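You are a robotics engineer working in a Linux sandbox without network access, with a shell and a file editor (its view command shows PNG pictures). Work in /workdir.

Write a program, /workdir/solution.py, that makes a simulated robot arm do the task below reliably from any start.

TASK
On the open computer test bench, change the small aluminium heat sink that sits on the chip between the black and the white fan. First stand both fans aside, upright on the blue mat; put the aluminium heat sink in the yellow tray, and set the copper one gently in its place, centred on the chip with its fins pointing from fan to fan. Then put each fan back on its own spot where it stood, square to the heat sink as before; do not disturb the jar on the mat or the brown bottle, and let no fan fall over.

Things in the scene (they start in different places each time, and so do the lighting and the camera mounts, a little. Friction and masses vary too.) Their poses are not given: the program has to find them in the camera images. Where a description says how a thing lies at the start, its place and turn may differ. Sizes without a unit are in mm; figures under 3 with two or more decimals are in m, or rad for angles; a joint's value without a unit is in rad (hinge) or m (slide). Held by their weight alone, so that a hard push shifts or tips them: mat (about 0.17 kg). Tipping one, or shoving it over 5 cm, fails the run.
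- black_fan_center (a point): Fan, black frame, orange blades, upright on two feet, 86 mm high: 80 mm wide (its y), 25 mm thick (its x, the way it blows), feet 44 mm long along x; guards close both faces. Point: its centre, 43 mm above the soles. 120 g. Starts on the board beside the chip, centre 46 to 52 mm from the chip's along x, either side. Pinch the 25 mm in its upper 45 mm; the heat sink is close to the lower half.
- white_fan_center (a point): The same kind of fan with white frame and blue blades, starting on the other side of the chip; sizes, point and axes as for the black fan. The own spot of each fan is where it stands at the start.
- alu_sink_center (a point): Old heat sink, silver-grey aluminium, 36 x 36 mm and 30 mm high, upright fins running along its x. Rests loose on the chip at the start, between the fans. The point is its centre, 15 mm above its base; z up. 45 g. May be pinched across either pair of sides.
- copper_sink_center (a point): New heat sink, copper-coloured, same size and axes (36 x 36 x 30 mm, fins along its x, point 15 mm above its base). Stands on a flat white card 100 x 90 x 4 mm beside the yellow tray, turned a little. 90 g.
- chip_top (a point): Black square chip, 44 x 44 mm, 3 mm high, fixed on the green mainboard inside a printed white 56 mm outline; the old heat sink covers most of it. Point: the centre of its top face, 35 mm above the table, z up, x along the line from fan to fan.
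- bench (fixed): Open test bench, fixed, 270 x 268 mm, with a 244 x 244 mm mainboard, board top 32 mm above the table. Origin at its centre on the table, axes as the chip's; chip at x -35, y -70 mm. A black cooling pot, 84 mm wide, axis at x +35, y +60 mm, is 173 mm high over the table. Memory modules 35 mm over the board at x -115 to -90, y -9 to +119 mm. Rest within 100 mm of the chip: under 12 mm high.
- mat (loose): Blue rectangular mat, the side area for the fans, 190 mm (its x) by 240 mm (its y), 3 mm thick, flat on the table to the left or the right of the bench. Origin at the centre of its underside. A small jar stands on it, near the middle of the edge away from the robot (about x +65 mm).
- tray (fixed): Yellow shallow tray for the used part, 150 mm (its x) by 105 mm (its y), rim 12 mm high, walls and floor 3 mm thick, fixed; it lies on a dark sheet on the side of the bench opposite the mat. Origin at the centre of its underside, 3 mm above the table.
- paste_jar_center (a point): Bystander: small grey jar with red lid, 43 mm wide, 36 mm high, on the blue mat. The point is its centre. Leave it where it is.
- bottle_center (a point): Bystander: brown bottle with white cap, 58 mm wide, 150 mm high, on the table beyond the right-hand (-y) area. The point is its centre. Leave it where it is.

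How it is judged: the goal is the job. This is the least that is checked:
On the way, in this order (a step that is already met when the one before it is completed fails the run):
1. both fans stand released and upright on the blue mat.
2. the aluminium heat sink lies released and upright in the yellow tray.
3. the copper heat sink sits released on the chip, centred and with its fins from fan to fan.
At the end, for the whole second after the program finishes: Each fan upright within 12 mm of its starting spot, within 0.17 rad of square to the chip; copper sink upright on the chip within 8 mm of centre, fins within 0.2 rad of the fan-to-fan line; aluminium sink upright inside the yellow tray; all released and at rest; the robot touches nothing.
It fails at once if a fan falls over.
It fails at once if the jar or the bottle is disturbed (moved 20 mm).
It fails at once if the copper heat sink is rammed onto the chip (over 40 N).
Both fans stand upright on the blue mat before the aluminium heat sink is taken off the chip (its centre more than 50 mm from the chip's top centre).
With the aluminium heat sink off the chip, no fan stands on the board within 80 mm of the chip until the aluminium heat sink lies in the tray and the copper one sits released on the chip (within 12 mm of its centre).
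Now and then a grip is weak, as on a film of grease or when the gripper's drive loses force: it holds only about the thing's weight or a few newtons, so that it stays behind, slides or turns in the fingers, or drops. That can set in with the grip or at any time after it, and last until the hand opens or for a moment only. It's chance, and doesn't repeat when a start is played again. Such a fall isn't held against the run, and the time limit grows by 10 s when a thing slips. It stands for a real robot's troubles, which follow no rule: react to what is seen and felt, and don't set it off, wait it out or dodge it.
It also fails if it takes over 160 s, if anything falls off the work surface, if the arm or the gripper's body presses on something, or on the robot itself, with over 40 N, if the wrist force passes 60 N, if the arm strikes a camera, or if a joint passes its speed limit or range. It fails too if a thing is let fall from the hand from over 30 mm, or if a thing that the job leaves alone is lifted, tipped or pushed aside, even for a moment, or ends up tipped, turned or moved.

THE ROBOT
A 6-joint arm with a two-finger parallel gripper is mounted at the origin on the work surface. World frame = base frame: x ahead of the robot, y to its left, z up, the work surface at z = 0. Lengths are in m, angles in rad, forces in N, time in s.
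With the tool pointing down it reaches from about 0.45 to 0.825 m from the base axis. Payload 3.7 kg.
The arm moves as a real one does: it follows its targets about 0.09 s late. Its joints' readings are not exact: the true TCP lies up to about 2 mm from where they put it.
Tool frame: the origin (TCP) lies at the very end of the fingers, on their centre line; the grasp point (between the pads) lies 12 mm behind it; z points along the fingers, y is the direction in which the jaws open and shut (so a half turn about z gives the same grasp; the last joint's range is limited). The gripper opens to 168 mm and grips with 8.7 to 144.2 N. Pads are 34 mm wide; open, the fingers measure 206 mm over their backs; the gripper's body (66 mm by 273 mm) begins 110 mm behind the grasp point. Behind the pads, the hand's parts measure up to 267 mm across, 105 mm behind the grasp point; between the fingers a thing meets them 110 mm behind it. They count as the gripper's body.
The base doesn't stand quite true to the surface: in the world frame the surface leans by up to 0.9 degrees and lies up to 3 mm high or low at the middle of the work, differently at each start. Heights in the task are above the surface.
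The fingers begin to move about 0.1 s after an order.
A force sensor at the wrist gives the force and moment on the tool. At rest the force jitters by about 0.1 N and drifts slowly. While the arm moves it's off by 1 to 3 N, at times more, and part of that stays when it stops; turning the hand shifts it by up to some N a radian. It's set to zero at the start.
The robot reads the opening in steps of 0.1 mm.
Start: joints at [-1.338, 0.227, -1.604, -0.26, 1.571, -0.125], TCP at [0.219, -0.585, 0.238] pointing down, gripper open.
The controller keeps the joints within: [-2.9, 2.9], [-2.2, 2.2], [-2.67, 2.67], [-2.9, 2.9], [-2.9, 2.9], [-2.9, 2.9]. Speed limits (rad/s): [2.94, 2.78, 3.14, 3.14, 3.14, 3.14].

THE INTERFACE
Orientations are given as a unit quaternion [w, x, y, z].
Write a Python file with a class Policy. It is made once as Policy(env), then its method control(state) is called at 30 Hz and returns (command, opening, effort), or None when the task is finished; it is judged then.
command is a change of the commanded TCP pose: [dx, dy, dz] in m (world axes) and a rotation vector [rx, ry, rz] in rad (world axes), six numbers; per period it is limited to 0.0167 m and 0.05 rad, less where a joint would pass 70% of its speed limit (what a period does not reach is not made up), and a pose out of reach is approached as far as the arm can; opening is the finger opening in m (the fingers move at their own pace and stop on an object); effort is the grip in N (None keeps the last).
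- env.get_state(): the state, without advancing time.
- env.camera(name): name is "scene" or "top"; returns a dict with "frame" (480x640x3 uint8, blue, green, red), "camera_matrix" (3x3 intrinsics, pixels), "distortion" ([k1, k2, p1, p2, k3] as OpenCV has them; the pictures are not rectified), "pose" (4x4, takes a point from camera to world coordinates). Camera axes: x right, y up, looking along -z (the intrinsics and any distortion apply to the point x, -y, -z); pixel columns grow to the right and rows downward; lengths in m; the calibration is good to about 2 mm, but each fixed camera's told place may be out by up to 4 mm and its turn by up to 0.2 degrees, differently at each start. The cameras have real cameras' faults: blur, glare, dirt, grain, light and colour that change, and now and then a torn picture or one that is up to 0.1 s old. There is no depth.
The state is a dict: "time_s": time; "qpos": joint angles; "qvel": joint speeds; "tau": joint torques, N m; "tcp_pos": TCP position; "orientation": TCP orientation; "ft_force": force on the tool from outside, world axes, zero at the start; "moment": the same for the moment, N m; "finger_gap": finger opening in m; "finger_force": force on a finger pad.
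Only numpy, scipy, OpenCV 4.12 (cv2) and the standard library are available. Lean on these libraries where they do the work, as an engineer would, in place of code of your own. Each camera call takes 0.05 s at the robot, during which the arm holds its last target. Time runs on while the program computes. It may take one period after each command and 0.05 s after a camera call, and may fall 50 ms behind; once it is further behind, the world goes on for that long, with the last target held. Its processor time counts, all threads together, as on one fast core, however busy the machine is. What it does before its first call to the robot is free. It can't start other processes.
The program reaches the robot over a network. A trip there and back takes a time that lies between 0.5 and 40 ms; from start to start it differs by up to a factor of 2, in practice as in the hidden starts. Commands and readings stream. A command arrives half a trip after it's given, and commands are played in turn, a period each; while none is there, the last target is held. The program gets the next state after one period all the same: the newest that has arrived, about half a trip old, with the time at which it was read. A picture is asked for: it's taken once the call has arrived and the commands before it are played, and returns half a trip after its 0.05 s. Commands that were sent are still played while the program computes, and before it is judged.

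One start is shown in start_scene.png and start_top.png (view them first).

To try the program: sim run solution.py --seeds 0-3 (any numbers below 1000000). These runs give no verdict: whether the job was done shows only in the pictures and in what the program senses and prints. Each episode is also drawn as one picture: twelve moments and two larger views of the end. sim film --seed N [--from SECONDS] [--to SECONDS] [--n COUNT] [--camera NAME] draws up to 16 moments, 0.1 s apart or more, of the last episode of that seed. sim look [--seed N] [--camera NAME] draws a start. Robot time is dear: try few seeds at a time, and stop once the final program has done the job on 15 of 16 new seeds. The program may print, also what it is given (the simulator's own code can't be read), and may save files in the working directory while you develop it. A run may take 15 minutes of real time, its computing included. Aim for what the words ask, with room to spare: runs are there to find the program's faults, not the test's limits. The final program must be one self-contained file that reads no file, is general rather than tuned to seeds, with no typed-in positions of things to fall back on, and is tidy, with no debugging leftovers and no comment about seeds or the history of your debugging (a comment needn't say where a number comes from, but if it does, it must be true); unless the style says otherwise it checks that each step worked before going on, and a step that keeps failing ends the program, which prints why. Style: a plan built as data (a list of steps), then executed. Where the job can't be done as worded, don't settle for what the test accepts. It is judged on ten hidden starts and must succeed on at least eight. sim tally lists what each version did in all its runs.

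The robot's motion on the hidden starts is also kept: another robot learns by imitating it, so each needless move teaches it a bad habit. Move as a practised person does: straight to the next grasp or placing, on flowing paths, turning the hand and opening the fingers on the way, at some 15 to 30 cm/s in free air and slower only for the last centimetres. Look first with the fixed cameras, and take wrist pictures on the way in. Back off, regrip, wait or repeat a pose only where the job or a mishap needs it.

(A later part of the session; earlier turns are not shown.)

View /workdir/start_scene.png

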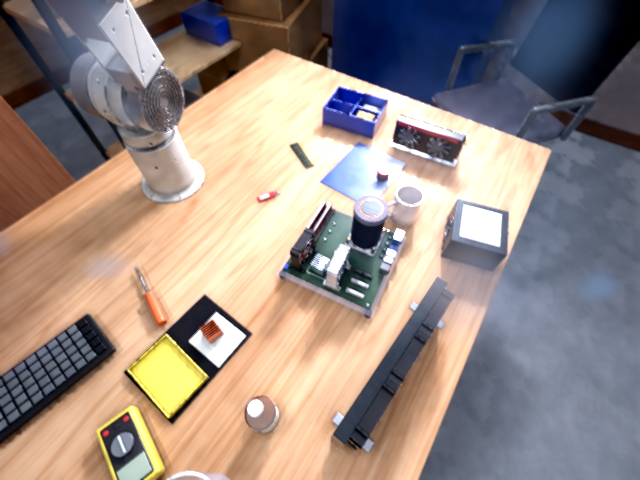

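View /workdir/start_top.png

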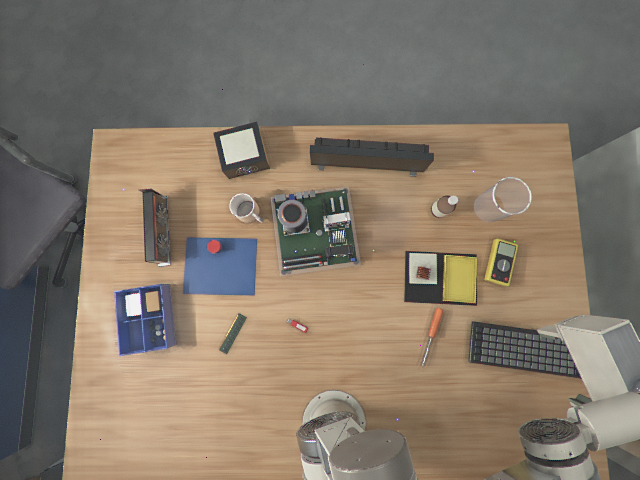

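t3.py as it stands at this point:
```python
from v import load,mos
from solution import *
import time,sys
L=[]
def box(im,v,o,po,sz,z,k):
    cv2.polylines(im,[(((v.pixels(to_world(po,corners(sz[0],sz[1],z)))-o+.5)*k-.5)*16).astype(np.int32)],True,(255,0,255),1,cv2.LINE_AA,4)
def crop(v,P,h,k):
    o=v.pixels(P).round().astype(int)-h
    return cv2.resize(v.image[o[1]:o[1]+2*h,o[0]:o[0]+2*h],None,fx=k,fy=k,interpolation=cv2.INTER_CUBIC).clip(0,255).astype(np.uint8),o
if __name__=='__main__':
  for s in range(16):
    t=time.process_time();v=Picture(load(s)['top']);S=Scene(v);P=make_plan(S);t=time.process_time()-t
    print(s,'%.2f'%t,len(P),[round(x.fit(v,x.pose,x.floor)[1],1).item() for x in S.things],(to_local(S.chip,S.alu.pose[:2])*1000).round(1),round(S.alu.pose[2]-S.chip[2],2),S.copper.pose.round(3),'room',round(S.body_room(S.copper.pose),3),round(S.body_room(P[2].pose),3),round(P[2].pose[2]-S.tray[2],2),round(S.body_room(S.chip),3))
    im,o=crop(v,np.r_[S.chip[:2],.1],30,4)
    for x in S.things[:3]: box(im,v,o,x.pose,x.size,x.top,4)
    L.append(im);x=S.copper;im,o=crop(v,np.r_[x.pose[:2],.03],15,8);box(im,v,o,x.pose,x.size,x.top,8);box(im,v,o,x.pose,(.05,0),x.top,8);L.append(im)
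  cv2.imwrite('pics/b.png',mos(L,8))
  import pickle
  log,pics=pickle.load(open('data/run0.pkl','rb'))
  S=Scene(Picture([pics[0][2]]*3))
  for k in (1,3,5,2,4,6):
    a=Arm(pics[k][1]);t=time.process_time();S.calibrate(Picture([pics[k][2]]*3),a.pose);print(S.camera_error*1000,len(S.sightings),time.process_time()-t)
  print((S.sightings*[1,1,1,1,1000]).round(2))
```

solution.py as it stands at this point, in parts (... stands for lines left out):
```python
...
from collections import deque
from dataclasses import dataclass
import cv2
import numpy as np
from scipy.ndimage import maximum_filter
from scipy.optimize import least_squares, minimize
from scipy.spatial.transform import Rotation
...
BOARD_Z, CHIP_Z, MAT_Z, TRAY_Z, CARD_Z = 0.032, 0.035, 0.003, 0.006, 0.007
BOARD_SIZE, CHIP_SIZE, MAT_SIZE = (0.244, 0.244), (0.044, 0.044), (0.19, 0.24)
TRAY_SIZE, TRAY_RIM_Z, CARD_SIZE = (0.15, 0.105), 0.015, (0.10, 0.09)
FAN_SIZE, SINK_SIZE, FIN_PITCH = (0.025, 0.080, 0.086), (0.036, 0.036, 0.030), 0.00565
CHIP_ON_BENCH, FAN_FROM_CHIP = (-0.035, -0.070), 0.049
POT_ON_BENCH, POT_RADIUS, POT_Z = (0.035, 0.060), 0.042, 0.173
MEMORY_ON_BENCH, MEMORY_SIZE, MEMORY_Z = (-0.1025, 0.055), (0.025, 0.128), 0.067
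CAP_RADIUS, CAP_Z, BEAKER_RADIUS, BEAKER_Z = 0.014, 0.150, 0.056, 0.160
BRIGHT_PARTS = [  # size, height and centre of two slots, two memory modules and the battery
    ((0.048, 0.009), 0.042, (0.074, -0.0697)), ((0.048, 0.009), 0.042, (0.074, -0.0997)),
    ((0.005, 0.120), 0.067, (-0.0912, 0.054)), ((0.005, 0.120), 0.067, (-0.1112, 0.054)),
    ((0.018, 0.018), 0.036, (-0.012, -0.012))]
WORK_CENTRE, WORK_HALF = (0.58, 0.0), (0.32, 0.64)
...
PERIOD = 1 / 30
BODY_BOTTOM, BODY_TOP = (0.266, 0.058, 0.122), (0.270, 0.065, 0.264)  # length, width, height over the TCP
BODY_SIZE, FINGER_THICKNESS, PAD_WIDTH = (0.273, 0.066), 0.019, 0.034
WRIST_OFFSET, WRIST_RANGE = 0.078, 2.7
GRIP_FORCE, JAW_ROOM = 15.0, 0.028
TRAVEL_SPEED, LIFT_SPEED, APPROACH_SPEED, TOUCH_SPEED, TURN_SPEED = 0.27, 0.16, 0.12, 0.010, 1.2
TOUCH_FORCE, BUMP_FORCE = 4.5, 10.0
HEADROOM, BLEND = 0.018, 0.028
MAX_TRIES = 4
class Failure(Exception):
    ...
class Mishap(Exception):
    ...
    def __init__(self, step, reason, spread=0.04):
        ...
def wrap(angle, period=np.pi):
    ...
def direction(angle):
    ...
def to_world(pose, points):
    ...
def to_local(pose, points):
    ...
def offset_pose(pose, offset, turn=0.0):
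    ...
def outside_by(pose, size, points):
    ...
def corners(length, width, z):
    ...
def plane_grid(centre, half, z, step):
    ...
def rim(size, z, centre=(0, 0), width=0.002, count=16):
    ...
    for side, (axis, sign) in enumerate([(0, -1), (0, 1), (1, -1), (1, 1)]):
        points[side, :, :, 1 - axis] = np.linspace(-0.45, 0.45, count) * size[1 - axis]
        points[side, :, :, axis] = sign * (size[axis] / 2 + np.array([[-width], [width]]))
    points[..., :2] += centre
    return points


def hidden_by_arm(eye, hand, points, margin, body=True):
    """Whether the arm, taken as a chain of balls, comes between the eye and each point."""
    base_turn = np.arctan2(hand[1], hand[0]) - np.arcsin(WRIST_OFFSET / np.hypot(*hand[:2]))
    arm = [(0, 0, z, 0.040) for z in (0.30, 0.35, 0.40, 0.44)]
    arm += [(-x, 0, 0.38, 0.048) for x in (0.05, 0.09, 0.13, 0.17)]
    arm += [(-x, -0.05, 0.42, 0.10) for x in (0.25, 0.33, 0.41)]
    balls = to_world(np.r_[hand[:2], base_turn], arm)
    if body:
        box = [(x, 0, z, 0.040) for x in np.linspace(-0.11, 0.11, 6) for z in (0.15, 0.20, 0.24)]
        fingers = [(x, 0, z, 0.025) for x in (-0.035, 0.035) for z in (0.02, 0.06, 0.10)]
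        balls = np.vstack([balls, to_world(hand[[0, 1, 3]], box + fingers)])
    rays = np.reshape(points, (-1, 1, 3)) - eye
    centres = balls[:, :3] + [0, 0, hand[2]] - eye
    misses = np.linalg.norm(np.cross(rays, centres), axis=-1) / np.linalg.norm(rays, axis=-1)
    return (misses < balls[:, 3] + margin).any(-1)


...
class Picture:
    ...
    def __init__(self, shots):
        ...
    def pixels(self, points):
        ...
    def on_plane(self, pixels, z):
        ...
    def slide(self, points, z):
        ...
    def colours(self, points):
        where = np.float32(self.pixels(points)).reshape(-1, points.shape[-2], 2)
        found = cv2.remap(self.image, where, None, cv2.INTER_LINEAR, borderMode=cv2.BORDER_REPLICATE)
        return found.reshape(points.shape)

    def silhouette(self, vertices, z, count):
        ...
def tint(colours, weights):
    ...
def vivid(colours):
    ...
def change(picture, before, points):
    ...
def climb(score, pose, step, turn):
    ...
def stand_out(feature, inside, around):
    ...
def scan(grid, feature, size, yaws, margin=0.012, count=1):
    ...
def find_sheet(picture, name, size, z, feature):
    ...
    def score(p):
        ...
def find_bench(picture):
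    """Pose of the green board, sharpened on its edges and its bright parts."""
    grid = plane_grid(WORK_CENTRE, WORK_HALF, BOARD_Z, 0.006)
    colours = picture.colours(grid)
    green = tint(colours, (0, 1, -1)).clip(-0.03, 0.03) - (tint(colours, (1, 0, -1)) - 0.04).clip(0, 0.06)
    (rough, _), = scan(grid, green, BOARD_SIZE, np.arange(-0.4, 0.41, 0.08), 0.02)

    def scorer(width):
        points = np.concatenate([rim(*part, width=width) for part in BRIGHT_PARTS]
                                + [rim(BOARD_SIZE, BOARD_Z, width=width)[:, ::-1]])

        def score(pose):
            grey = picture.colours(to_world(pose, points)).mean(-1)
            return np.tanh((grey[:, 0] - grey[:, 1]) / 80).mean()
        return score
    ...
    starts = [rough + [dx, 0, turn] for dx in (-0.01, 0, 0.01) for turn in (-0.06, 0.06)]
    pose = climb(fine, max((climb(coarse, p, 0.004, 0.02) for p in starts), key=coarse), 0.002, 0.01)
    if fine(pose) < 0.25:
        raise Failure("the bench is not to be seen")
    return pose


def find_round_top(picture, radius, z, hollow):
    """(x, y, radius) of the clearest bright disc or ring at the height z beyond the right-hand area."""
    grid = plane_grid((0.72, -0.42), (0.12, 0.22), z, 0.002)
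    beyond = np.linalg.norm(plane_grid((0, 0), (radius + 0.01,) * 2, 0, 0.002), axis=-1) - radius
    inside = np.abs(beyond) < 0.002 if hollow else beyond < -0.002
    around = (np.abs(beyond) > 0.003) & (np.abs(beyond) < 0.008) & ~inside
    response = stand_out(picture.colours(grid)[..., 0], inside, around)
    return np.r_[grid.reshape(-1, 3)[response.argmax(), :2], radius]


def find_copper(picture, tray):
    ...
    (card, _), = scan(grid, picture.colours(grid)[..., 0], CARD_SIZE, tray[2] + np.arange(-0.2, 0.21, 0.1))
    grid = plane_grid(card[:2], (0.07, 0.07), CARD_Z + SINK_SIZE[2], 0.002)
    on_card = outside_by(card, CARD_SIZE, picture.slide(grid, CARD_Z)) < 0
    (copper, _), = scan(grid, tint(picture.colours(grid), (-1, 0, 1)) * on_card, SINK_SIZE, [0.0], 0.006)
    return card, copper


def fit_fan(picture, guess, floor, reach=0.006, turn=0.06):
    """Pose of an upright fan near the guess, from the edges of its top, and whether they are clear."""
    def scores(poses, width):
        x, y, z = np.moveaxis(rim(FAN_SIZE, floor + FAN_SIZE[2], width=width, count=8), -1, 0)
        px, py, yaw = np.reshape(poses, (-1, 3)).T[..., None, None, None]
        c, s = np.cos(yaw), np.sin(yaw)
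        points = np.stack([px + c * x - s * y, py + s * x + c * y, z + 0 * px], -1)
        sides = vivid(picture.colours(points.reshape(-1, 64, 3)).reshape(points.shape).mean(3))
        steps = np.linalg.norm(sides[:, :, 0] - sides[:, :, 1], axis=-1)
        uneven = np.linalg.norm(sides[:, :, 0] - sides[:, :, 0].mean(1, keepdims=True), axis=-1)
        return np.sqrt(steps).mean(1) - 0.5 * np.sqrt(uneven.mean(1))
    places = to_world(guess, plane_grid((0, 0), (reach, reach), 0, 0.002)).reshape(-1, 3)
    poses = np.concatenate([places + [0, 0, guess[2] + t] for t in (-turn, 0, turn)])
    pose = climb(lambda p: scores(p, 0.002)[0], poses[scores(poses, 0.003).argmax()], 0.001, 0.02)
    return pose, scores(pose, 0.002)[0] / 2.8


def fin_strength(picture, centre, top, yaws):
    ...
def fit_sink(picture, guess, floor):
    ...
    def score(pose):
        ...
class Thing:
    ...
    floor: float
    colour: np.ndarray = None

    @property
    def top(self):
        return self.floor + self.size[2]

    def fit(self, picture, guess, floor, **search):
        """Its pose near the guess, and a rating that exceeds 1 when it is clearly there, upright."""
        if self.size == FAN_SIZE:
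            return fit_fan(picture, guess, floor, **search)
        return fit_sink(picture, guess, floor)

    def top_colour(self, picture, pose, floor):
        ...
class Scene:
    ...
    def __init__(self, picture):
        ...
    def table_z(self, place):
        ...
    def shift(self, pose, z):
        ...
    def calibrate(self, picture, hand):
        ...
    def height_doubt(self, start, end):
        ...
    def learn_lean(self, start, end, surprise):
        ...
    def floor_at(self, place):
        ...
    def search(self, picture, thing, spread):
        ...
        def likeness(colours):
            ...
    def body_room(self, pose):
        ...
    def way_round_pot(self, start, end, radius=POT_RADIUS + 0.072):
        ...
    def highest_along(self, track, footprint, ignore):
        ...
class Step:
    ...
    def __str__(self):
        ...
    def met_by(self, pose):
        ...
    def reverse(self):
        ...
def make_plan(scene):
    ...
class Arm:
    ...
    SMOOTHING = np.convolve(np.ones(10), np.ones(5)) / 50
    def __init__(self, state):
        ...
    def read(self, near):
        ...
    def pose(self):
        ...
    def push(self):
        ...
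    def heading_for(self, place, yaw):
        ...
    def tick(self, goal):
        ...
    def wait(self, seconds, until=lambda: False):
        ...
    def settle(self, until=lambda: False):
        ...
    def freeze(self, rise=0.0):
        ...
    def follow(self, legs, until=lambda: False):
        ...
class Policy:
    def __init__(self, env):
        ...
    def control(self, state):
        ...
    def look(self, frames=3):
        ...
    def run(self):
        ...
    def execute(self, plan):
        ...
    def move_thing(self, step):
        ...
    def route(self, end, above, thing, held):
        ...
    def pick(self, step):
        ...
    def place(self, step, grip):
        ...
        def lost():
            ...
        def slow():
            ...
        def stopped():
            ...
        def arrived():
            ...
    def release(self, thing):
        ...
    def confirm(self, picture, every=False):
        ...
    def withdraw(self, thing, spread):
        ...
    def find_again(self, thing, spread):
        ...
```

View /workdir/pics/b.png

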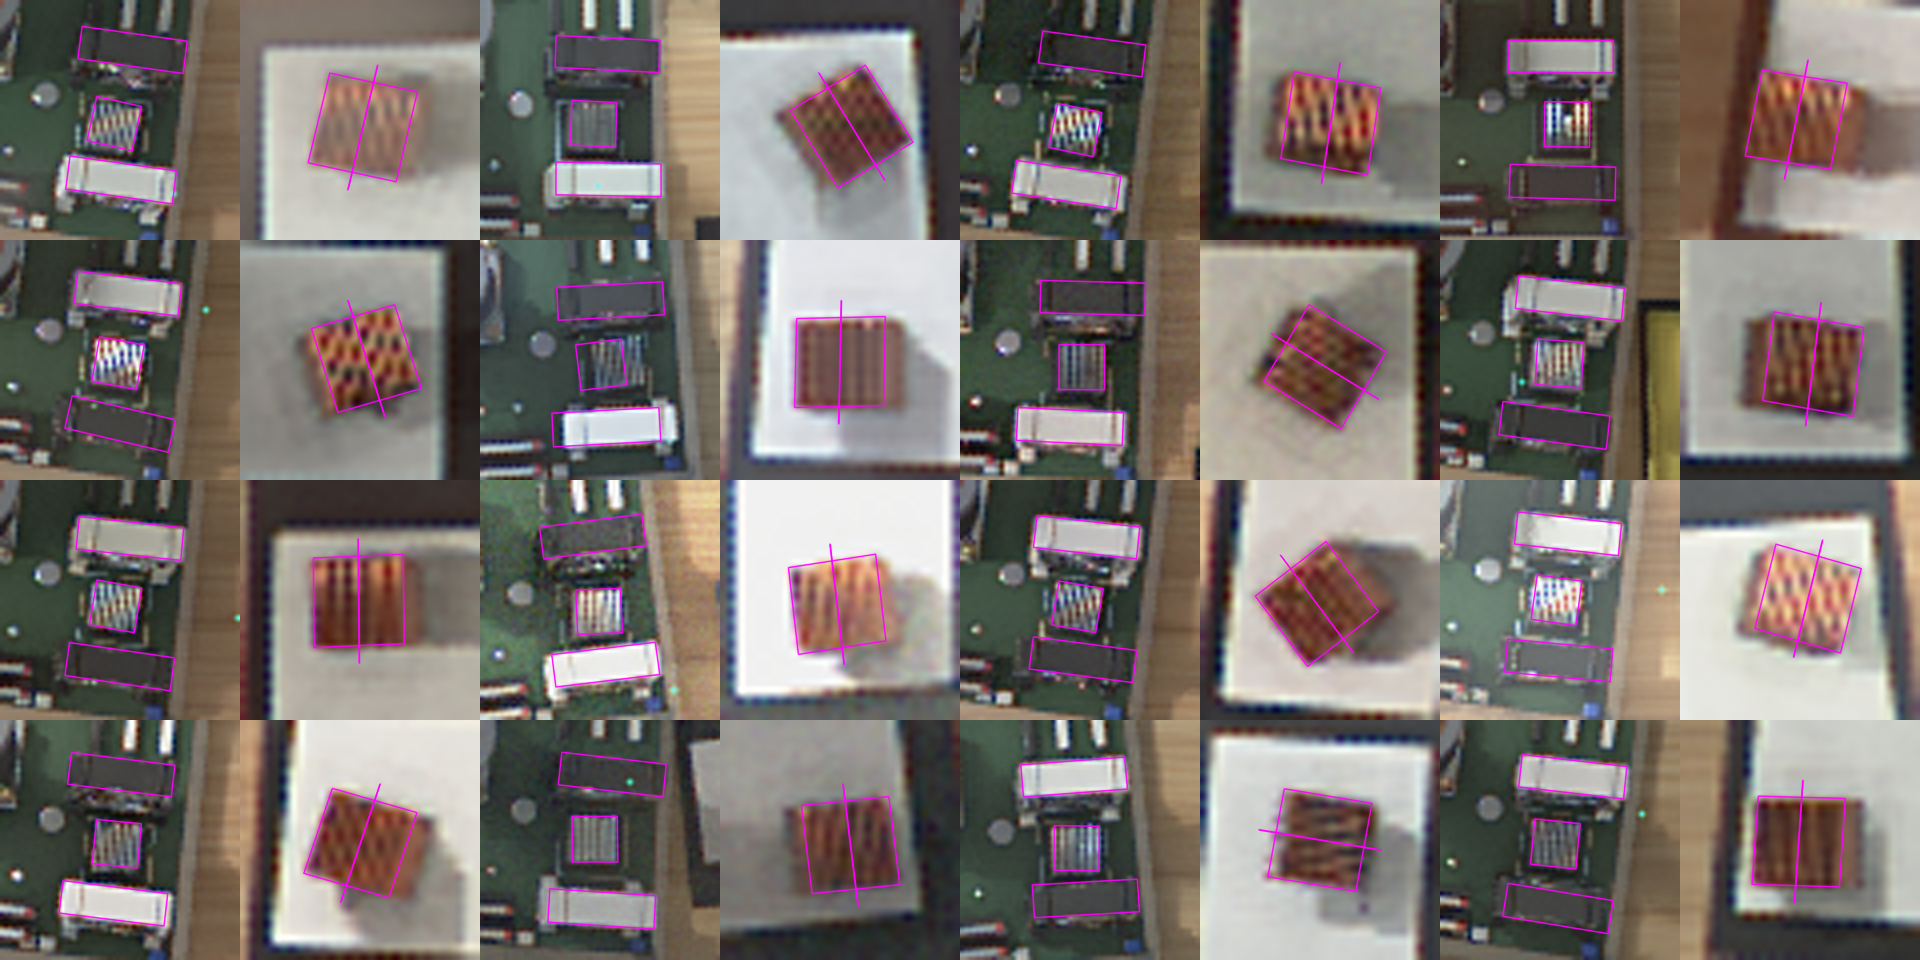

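```bash
cd /workdir; python3 - <<'E'
s=open('solution.py').read()
a=s.index('    def scorer(width):');b=s.index('def find_round_top')
s=s[:a]+'''    def scores(poses, width, count):
        points = np.concatenate([rim(*part, width=width, count=count) for part in BRIGHT_PARTS]
                                + [rim(BOARD_SIZE, BOARD_Z, width=width, count=count)[:, ::-1]])
        grey = picture.colours(at_poses(poses, points)).mean(-1)
        return np.tanh((grey[:, :, 0] - grey[:, :, 1]) / 80).mean((1, 2))
    poses = poses_around(rough, 0.024, 0.004, np.arange(-0.21, 0.22, 0.035))
    poses = poses[np.argsort(-scores(poses, 0.004, 3))[:4]]
    poses = [climb(lambda p: scores(p, 0.002, 16)[0], pose, 0.002, 0.015) for pose in poses]
    rated = scores(poses, 0.002, 16)
    if rated.max() < 0.25:
        raise Failure("the bench is not to be seen")
    return poses[rated.argmax()]


'''+s[b:]
s=s.replace('''def hidden_by_arm(''','''def poses_around(pose, reach, step, turns):
    places = to_world(pose, plane_grid((0, 0), (reach, reach), 0, step)).reshape(-1, 3)
    return np.concatenate([places + [0, 0, pose[2] + turn] for turn in turns])


def at_poses(poses, points):
    """The same points taken to the world from each of many poses."""
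    x, y, z = np.moveaxis(points, -1, 0)
    px, py, yaw = np.reshape(poses, (-1, 3)).T.reshape((3, -1) + (1,) * x.ndim)
    c, s = direction(yaw)
    return np.stack(np.broadcast_arrays(px + c * x - s * y, py + s * x + c * y, z), -1)


def hidden_by_arm(''',1)
s=s.replace('''        where = np.float32(self.pixels(points)).reshape(-1, points.shape[-2], 2)
''','''        where = np.float32(self.pixels(points)).reshape(len(points), -1, 2)
''')
a=s.index('        x, y, z = np.moveaxis(rim(FAN_SIZE');b=s.index('        steps = np.linalg')
s=s[:a]+'''        points = rim(FAN_SIZE, floor + FAN_SIZE[2], width=width, count=8)
        sides = vivid(picture.colours(at_poses(poses, points)).mean(3))
'''+s[b:]
a=s.index('    places = to_world(guess, plane_grid((0, 0), (reach');b=s.index('    pose = climb(lambda p: scores(p, 0.002)[0]')
s=s[:a]+'    poses = poses_around(guess, 0.006, 0.002, (-0.06, 0, 0.06))\n'+s[b:]
s=s.replace('def fit_fan(picture, guess, floor, reach=0.006, turn=0.06)','def fit_fan(picture, guess, floor)').replace('floor, **search)','floor)')
open('solution.py','w').write(s)
E
sed -i 's/round(x.fit(v,x.pose,x.floor)\[1\],1).item()/round(float(x.fit(v,x.pose,x.floor)[1]),1)/; /print((S.sightings/d; s/print(s,/print(s,S.bench.round(4),/' t3.py; python3 t3.py | cut -c1-120; cat solution.py hook.py > dev.py; sim run dev.py --seeds 4-6
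```

```text
0 [ 0.6308 -0.0402 -0.1389] 0.32 6 [3.2, 1.7, 10.5, 4.6] [2.8 2.5] -0.09 [ 0.423  0.32  -0.211] room 0.232 0.164 0.0 0.0
1 [ 0.612  -0.0686 -0.0182] 0.65 6 [3.2, 1.8, 1.9, 3.8] [3.7 2.1] -0.05 [ 0.443 -0.293  0.509] room 0.108 0.102 0.0 0.05
2 [ 0.5866  0.02   -0.1129] 0.61 6 [3.1, 1.6, 6.2, 7.8] [-1.2  1.9] -0.08 [ 0.494 -0.273 -0.171] room 0.045 0.059 0.0 0.
3 [0.5819 0.0829 0.0337] 0.64 6 [1.3, 3.1, 8.3, 5.2] [ 0.8 -3.4] -0.02 [ 0.551  0.443 -0.131] room 0.213 0.08 0.0 0.055
4 [ 0.536   0.0012 -0.122 ] 0.62 7 [1.5, 3.3, 7.8, 4.8] [2.4 1.1] -0.05 [ 0.568 -0.26   0.289] room -0.0 0.078 0.0 0.055
5 [0.5328 0.0887 0.0696] 0.61 6 [4.3, 1.4, 6.5, 3.3] [ 1.9 -0.9] 0.04 [0.526 0.424 0.009] room 0.198 0.071 0.0 0.055
6 [ 0.6472  0.0525 -0.0254] 0.63 6 [3.7, 1.8, 9.4, 3.7] [ 1.1 -1.8] 0.03 [ 0.459 -0.292  1.029] room 0.201 0.148 0.0 0.0
7 [ 0.5879 -0.0871 -0.1061] 0.61 6 [1.8, 3.4, 5.6, 6.4] [ 3.1 -2.3] 0.06 [ 0.518 -0.407 -0.151] room 0.033 0.034 0.5 0.0
8 [ 0.5831  0.0046 -0.0789] 0.62 6 [1.6, 3.2, 7.8, 4.7] [-0.1  3. ] -0.07 [0.519 0.385 0.069] room 0.255 0.132 0.0 0.055
9 [ 0.6318 -0.0118  0.0894] 0.64 6 [3.4, 1.8, 9.1, 4.4] [-2.3 -0.9] -0.08 [0.558 0.375 0.129] room 0.26 0.139 0.0 0.055
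10 [ 0.6449  0.031  -0.1017] 0.63 6 [1.6, 3.8, 8.9, 3.0] [-0.4  2. ] -0.05 [0.395 0.413 0.689] room 0.362 0.19 0.0 0.055
11 [ 0.5621  0.019  -0.1315] 0.62 6 [1.7, 3.2, 5.3, 6.9] [3.1 1.3] -0.02 [ 0.519 -0.347 -0.291] room 0.031 0.053 0.0 0.0
12 [ 0.6577  0.0661 -0.0907] 0.61 6 [4.1, 1.5, 6.1, 4.6] [3.5 3.4] -0.0 [ 0.561  0.416 -0.271] room 0.183 0.095 0.0 0.05
13 [ 0.5184 -0.0441 -0.0666] 0.61 6 [2.9, 1.6, 4.8, 4.7] [2.8 1.5] 0.06 [ 0.497 -0.262  0.089] room 0.05 0.053 0.0 0.055
14 [0.6399 0.0131 0.1181] 0.63 6 [1.5, 3.9, 8.9, 5.7] [-0.   0.4] -0.11 [0.5   0.244 1.429] room 0.115 0.22 0.0 0.055
15 [ 0.5399  0.004  -0.1294] 0.64 6 [1.5, 3.7, 6.2, 4.0] [-0.   2.7] 0.04 [ 0.471  0.426 -0.011] room 0.291 0.149 0.0 0.
[-1.6444806  -1.17375624 -0.37026891] 5 0.03307671499999998
[-1.89792751 -1.0788825  -0.68169358] 10 0.03236890300000006
[-1.12962382 -1.2522274  -0.63120271] 15 0.031780335999998854
[-1.76282513 -1.37722725  0.94106509] 24 0.04558168500000015
[-2.07376971 -1.23189495  0.27139885] 34 0.03328492500000024
[-2.15143496 -1.03595014  0.85357391] 40 0.032489366000000075
seed 4: stopped at 31.00 s: the force at the wrist passed 60 N (31.0 s, 0.33 s of it while the program computed)
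  peaks (forces smoothed over 0.04 s; joint_speed as a share of its limit): {'wrist_N': 61.77, 'joint_speed': 0.46}
  printed:
      touch -0.6 cam [ 0.8 -3.3 -0.1] 5
      fit near fan d [1.6 6.4] dyaw -0.00 rating 2.3
      touch 0.7 cam [ 1.8 -1.9  0.6] 9
      fit far fan d [2.1 3.1] dyaw -0.01 rating 4.2
    22.2 s, aluminium sink to the tray: it did not touch down at the expected height
      fit aluminium sink d [ 1.2 -2. ] dyaw -0.01 rating 8.7
      fit aluminium sink d [ 4.7 -7.7] dyaw -0.99 rating 1.4
      fit aluminium sink d [ 1.  -1.2] dyaw -0.83 rating 1.2
      fit aluminium sink d [-43.1   4.2] dyaw 0.03 rating 2.2
      touch 0.0 cam [ 1.9 -2.   1.6] 22
seed 5: ran (39.95 s, 0.25 s of it while the program computed)
  peaks (forces smoothed over 0.04 s; joint_speed as a share of its limit): {'wrist_N': 21.47, 'joint_speed': 0.27}
  printed:
      touch -3.7 cam [-0.6 -2.  -0.3] 6
      fit near fan d [-0.1 -1.4] dyaw 0.00 rating 2.9
      touch -0.3 cam [-0.  -1.6  0.3] 10
      fit far fan d [-0.  -1.7] dyaw 0.02 rating 2.3
      touch 0.6 cam [ 0.2 -1.9  0.4] 15
      fit aluminium sink d [2.6 5. ] dyaw -0.01 rating 1.8
      touch -0.6 cam [-0.2 -1.9  1. ] 25
      fit copper sink d [ 1.2 -2.1] dyaw -0.02 rating 5.3
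      touch -0.1 cam [-0.5 -2.3  2.1] 33
      fit far fan d [-0.1  0.6] dyaw -0.02 rating 1.6
      touch -0.3 cam [-0.5 -2.4  2.5] 42
      fit near fan d [1.2 0.1] dyaw 0.00 rating 4.1
    Done: the heat sink is changed and both fans are back.
      dump /workdir/runs/0.42411.pkl
seed 6: stopped at 28.72 s: the force at the wrist passed 60 N (28.72 s, 0.33 s of it while the program computed)
  peaks (forces smoothed over 0.04 s; joint_speed as a share of its limit): {'wrist_N': 61.19, 'joint_speed': 0.46}
  printed:
      touch 1.5 cam [-0.5 -0.8 -0.3] 4
      fit near fan d [-2.5  1. ] dyaw 0.01 rating 4.0
      touch 0.9 cam [ 0.4 -2.1 -0. ] 7
      fit far fan d [0.8 5.8] dyaw 0.01 rating 1.9
      touch 1.0 cam [ 0.9 -2.2  0.1] 11
    24.6 s, copper sink to the chip: no firm grip
      fit copper sink d [3.  2.5] dyaw 1.07 rating 1.4
      fit copper sink d [ 3.8 -4.2] dyaw 0.93 rating 1.3
      fit copper sink d [ 9.9 -8.4] dyaw -1.49 rating 1.1
      fit copper sink d [0.9 9.9] dyaw -0.23 rating 0.7
    28.7 s, copper sink to the chip: the fingers met something on the way
seed 4 drawn, picture: /workdir/pics/film_20_4.png
seed 5 drawn, picture: /workdir/pics/film_20_5.png
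seed 6 drawn, picture: /workdir/pics/film_20_6.png
3 run
```

View /workdir/pics/film_20_4.png

View /workdir/pics/film_20_6.png

```bash
cd /workdir; sim film --seed 4 --from 17 --to 31 --n 16 --camera scene; sim film --seed 6 --from 19 --to 28.7 --n 16 --camera scene; sim tally; ls runs
```

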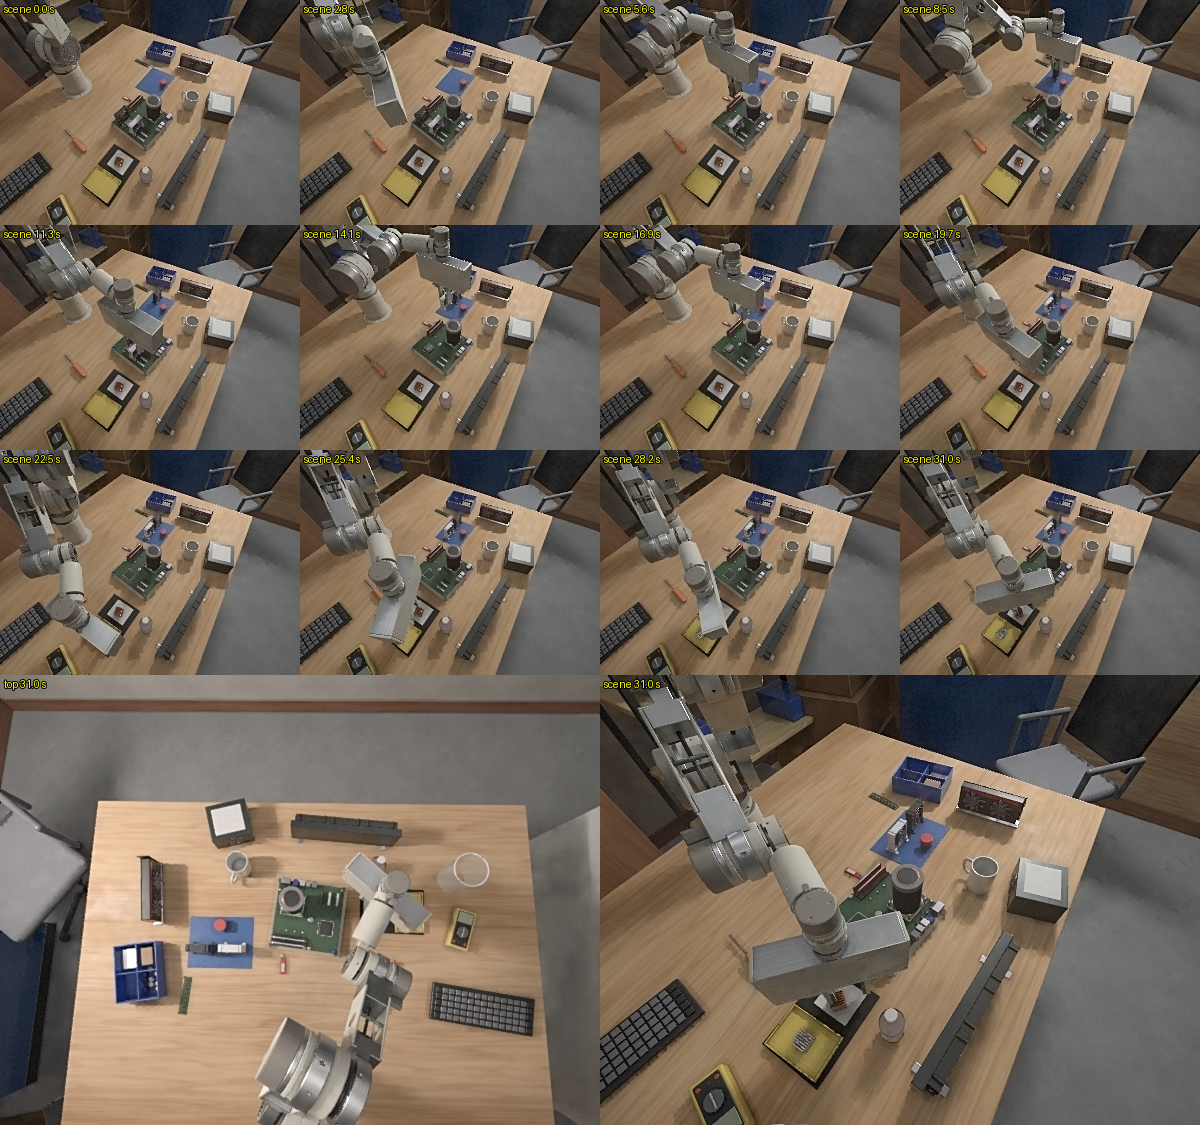

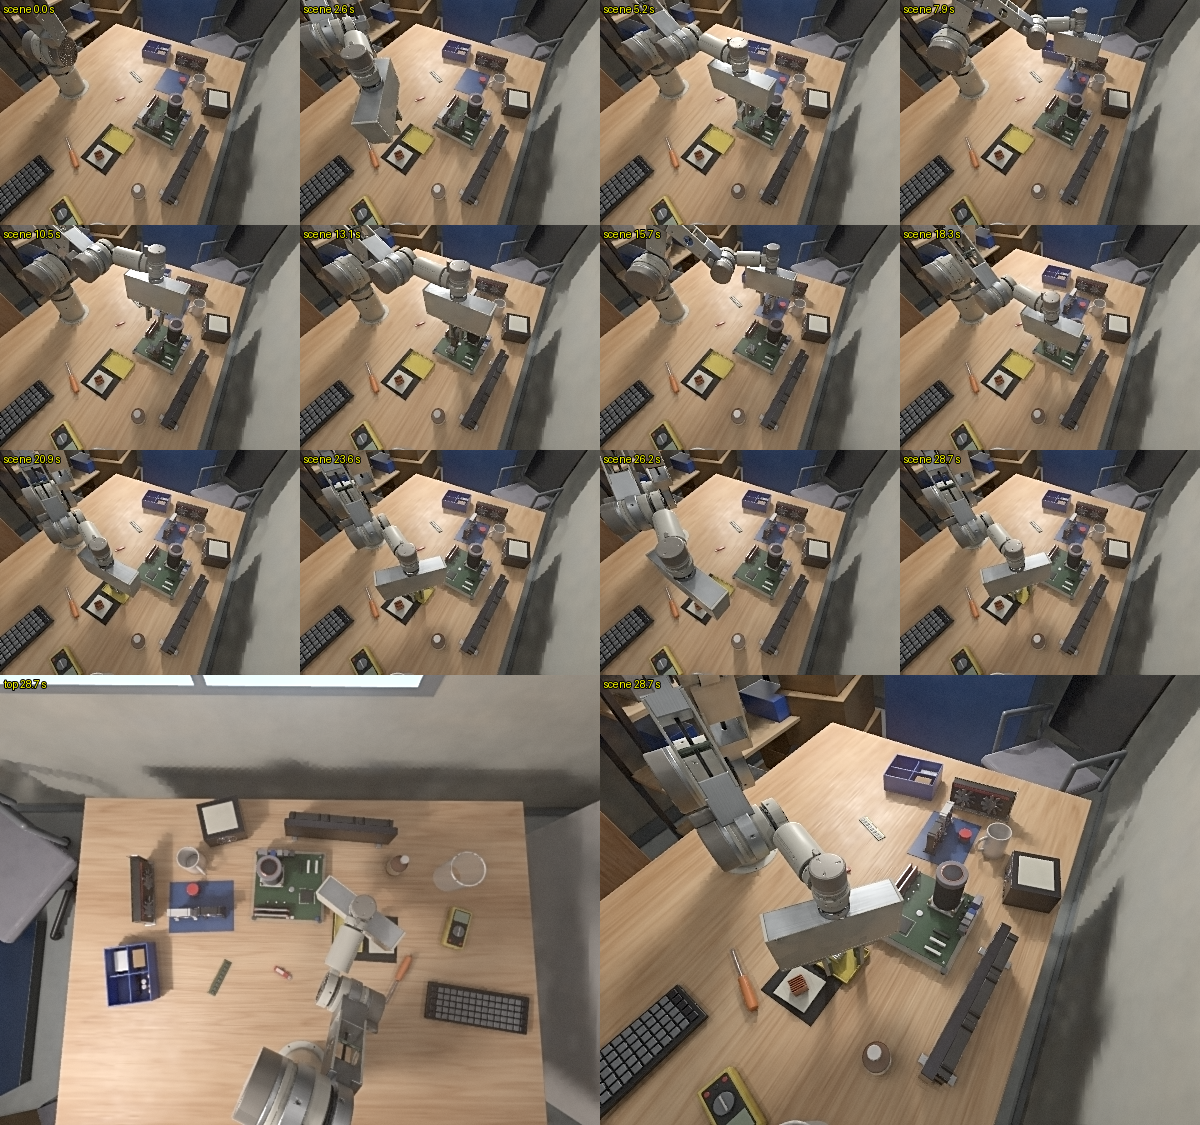

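```text
picture: /workdir/pics/part_0_4.png
picture: /workdir/pics/part_1_6.png
version 1, grab.py: 2 runs, on seeds 0-1; peak wrist force 0 N, highest fall 0 mm, largest shift of a thing to be left alone 0 mm
version 2, grab.py: 14 runs, on seeds 2-15; peak wrist force 0 N, highest fall 0 mm, largest shift of a thing to be left alone 0 mm
version 3, dev.py: 1 runs, on seeds 8; peak wrist force 35 N, highest fall 0 mm, largest shift of a thing to be left alone 327 mm
version 4, dev.py: 3 runs, on seeds 4-6; peak wrist force 62 N, highest fall 0 mm, largest shift of a thing to be left alone 443 mm
The program as it stands hasn't run.
0.42411.pkl
```

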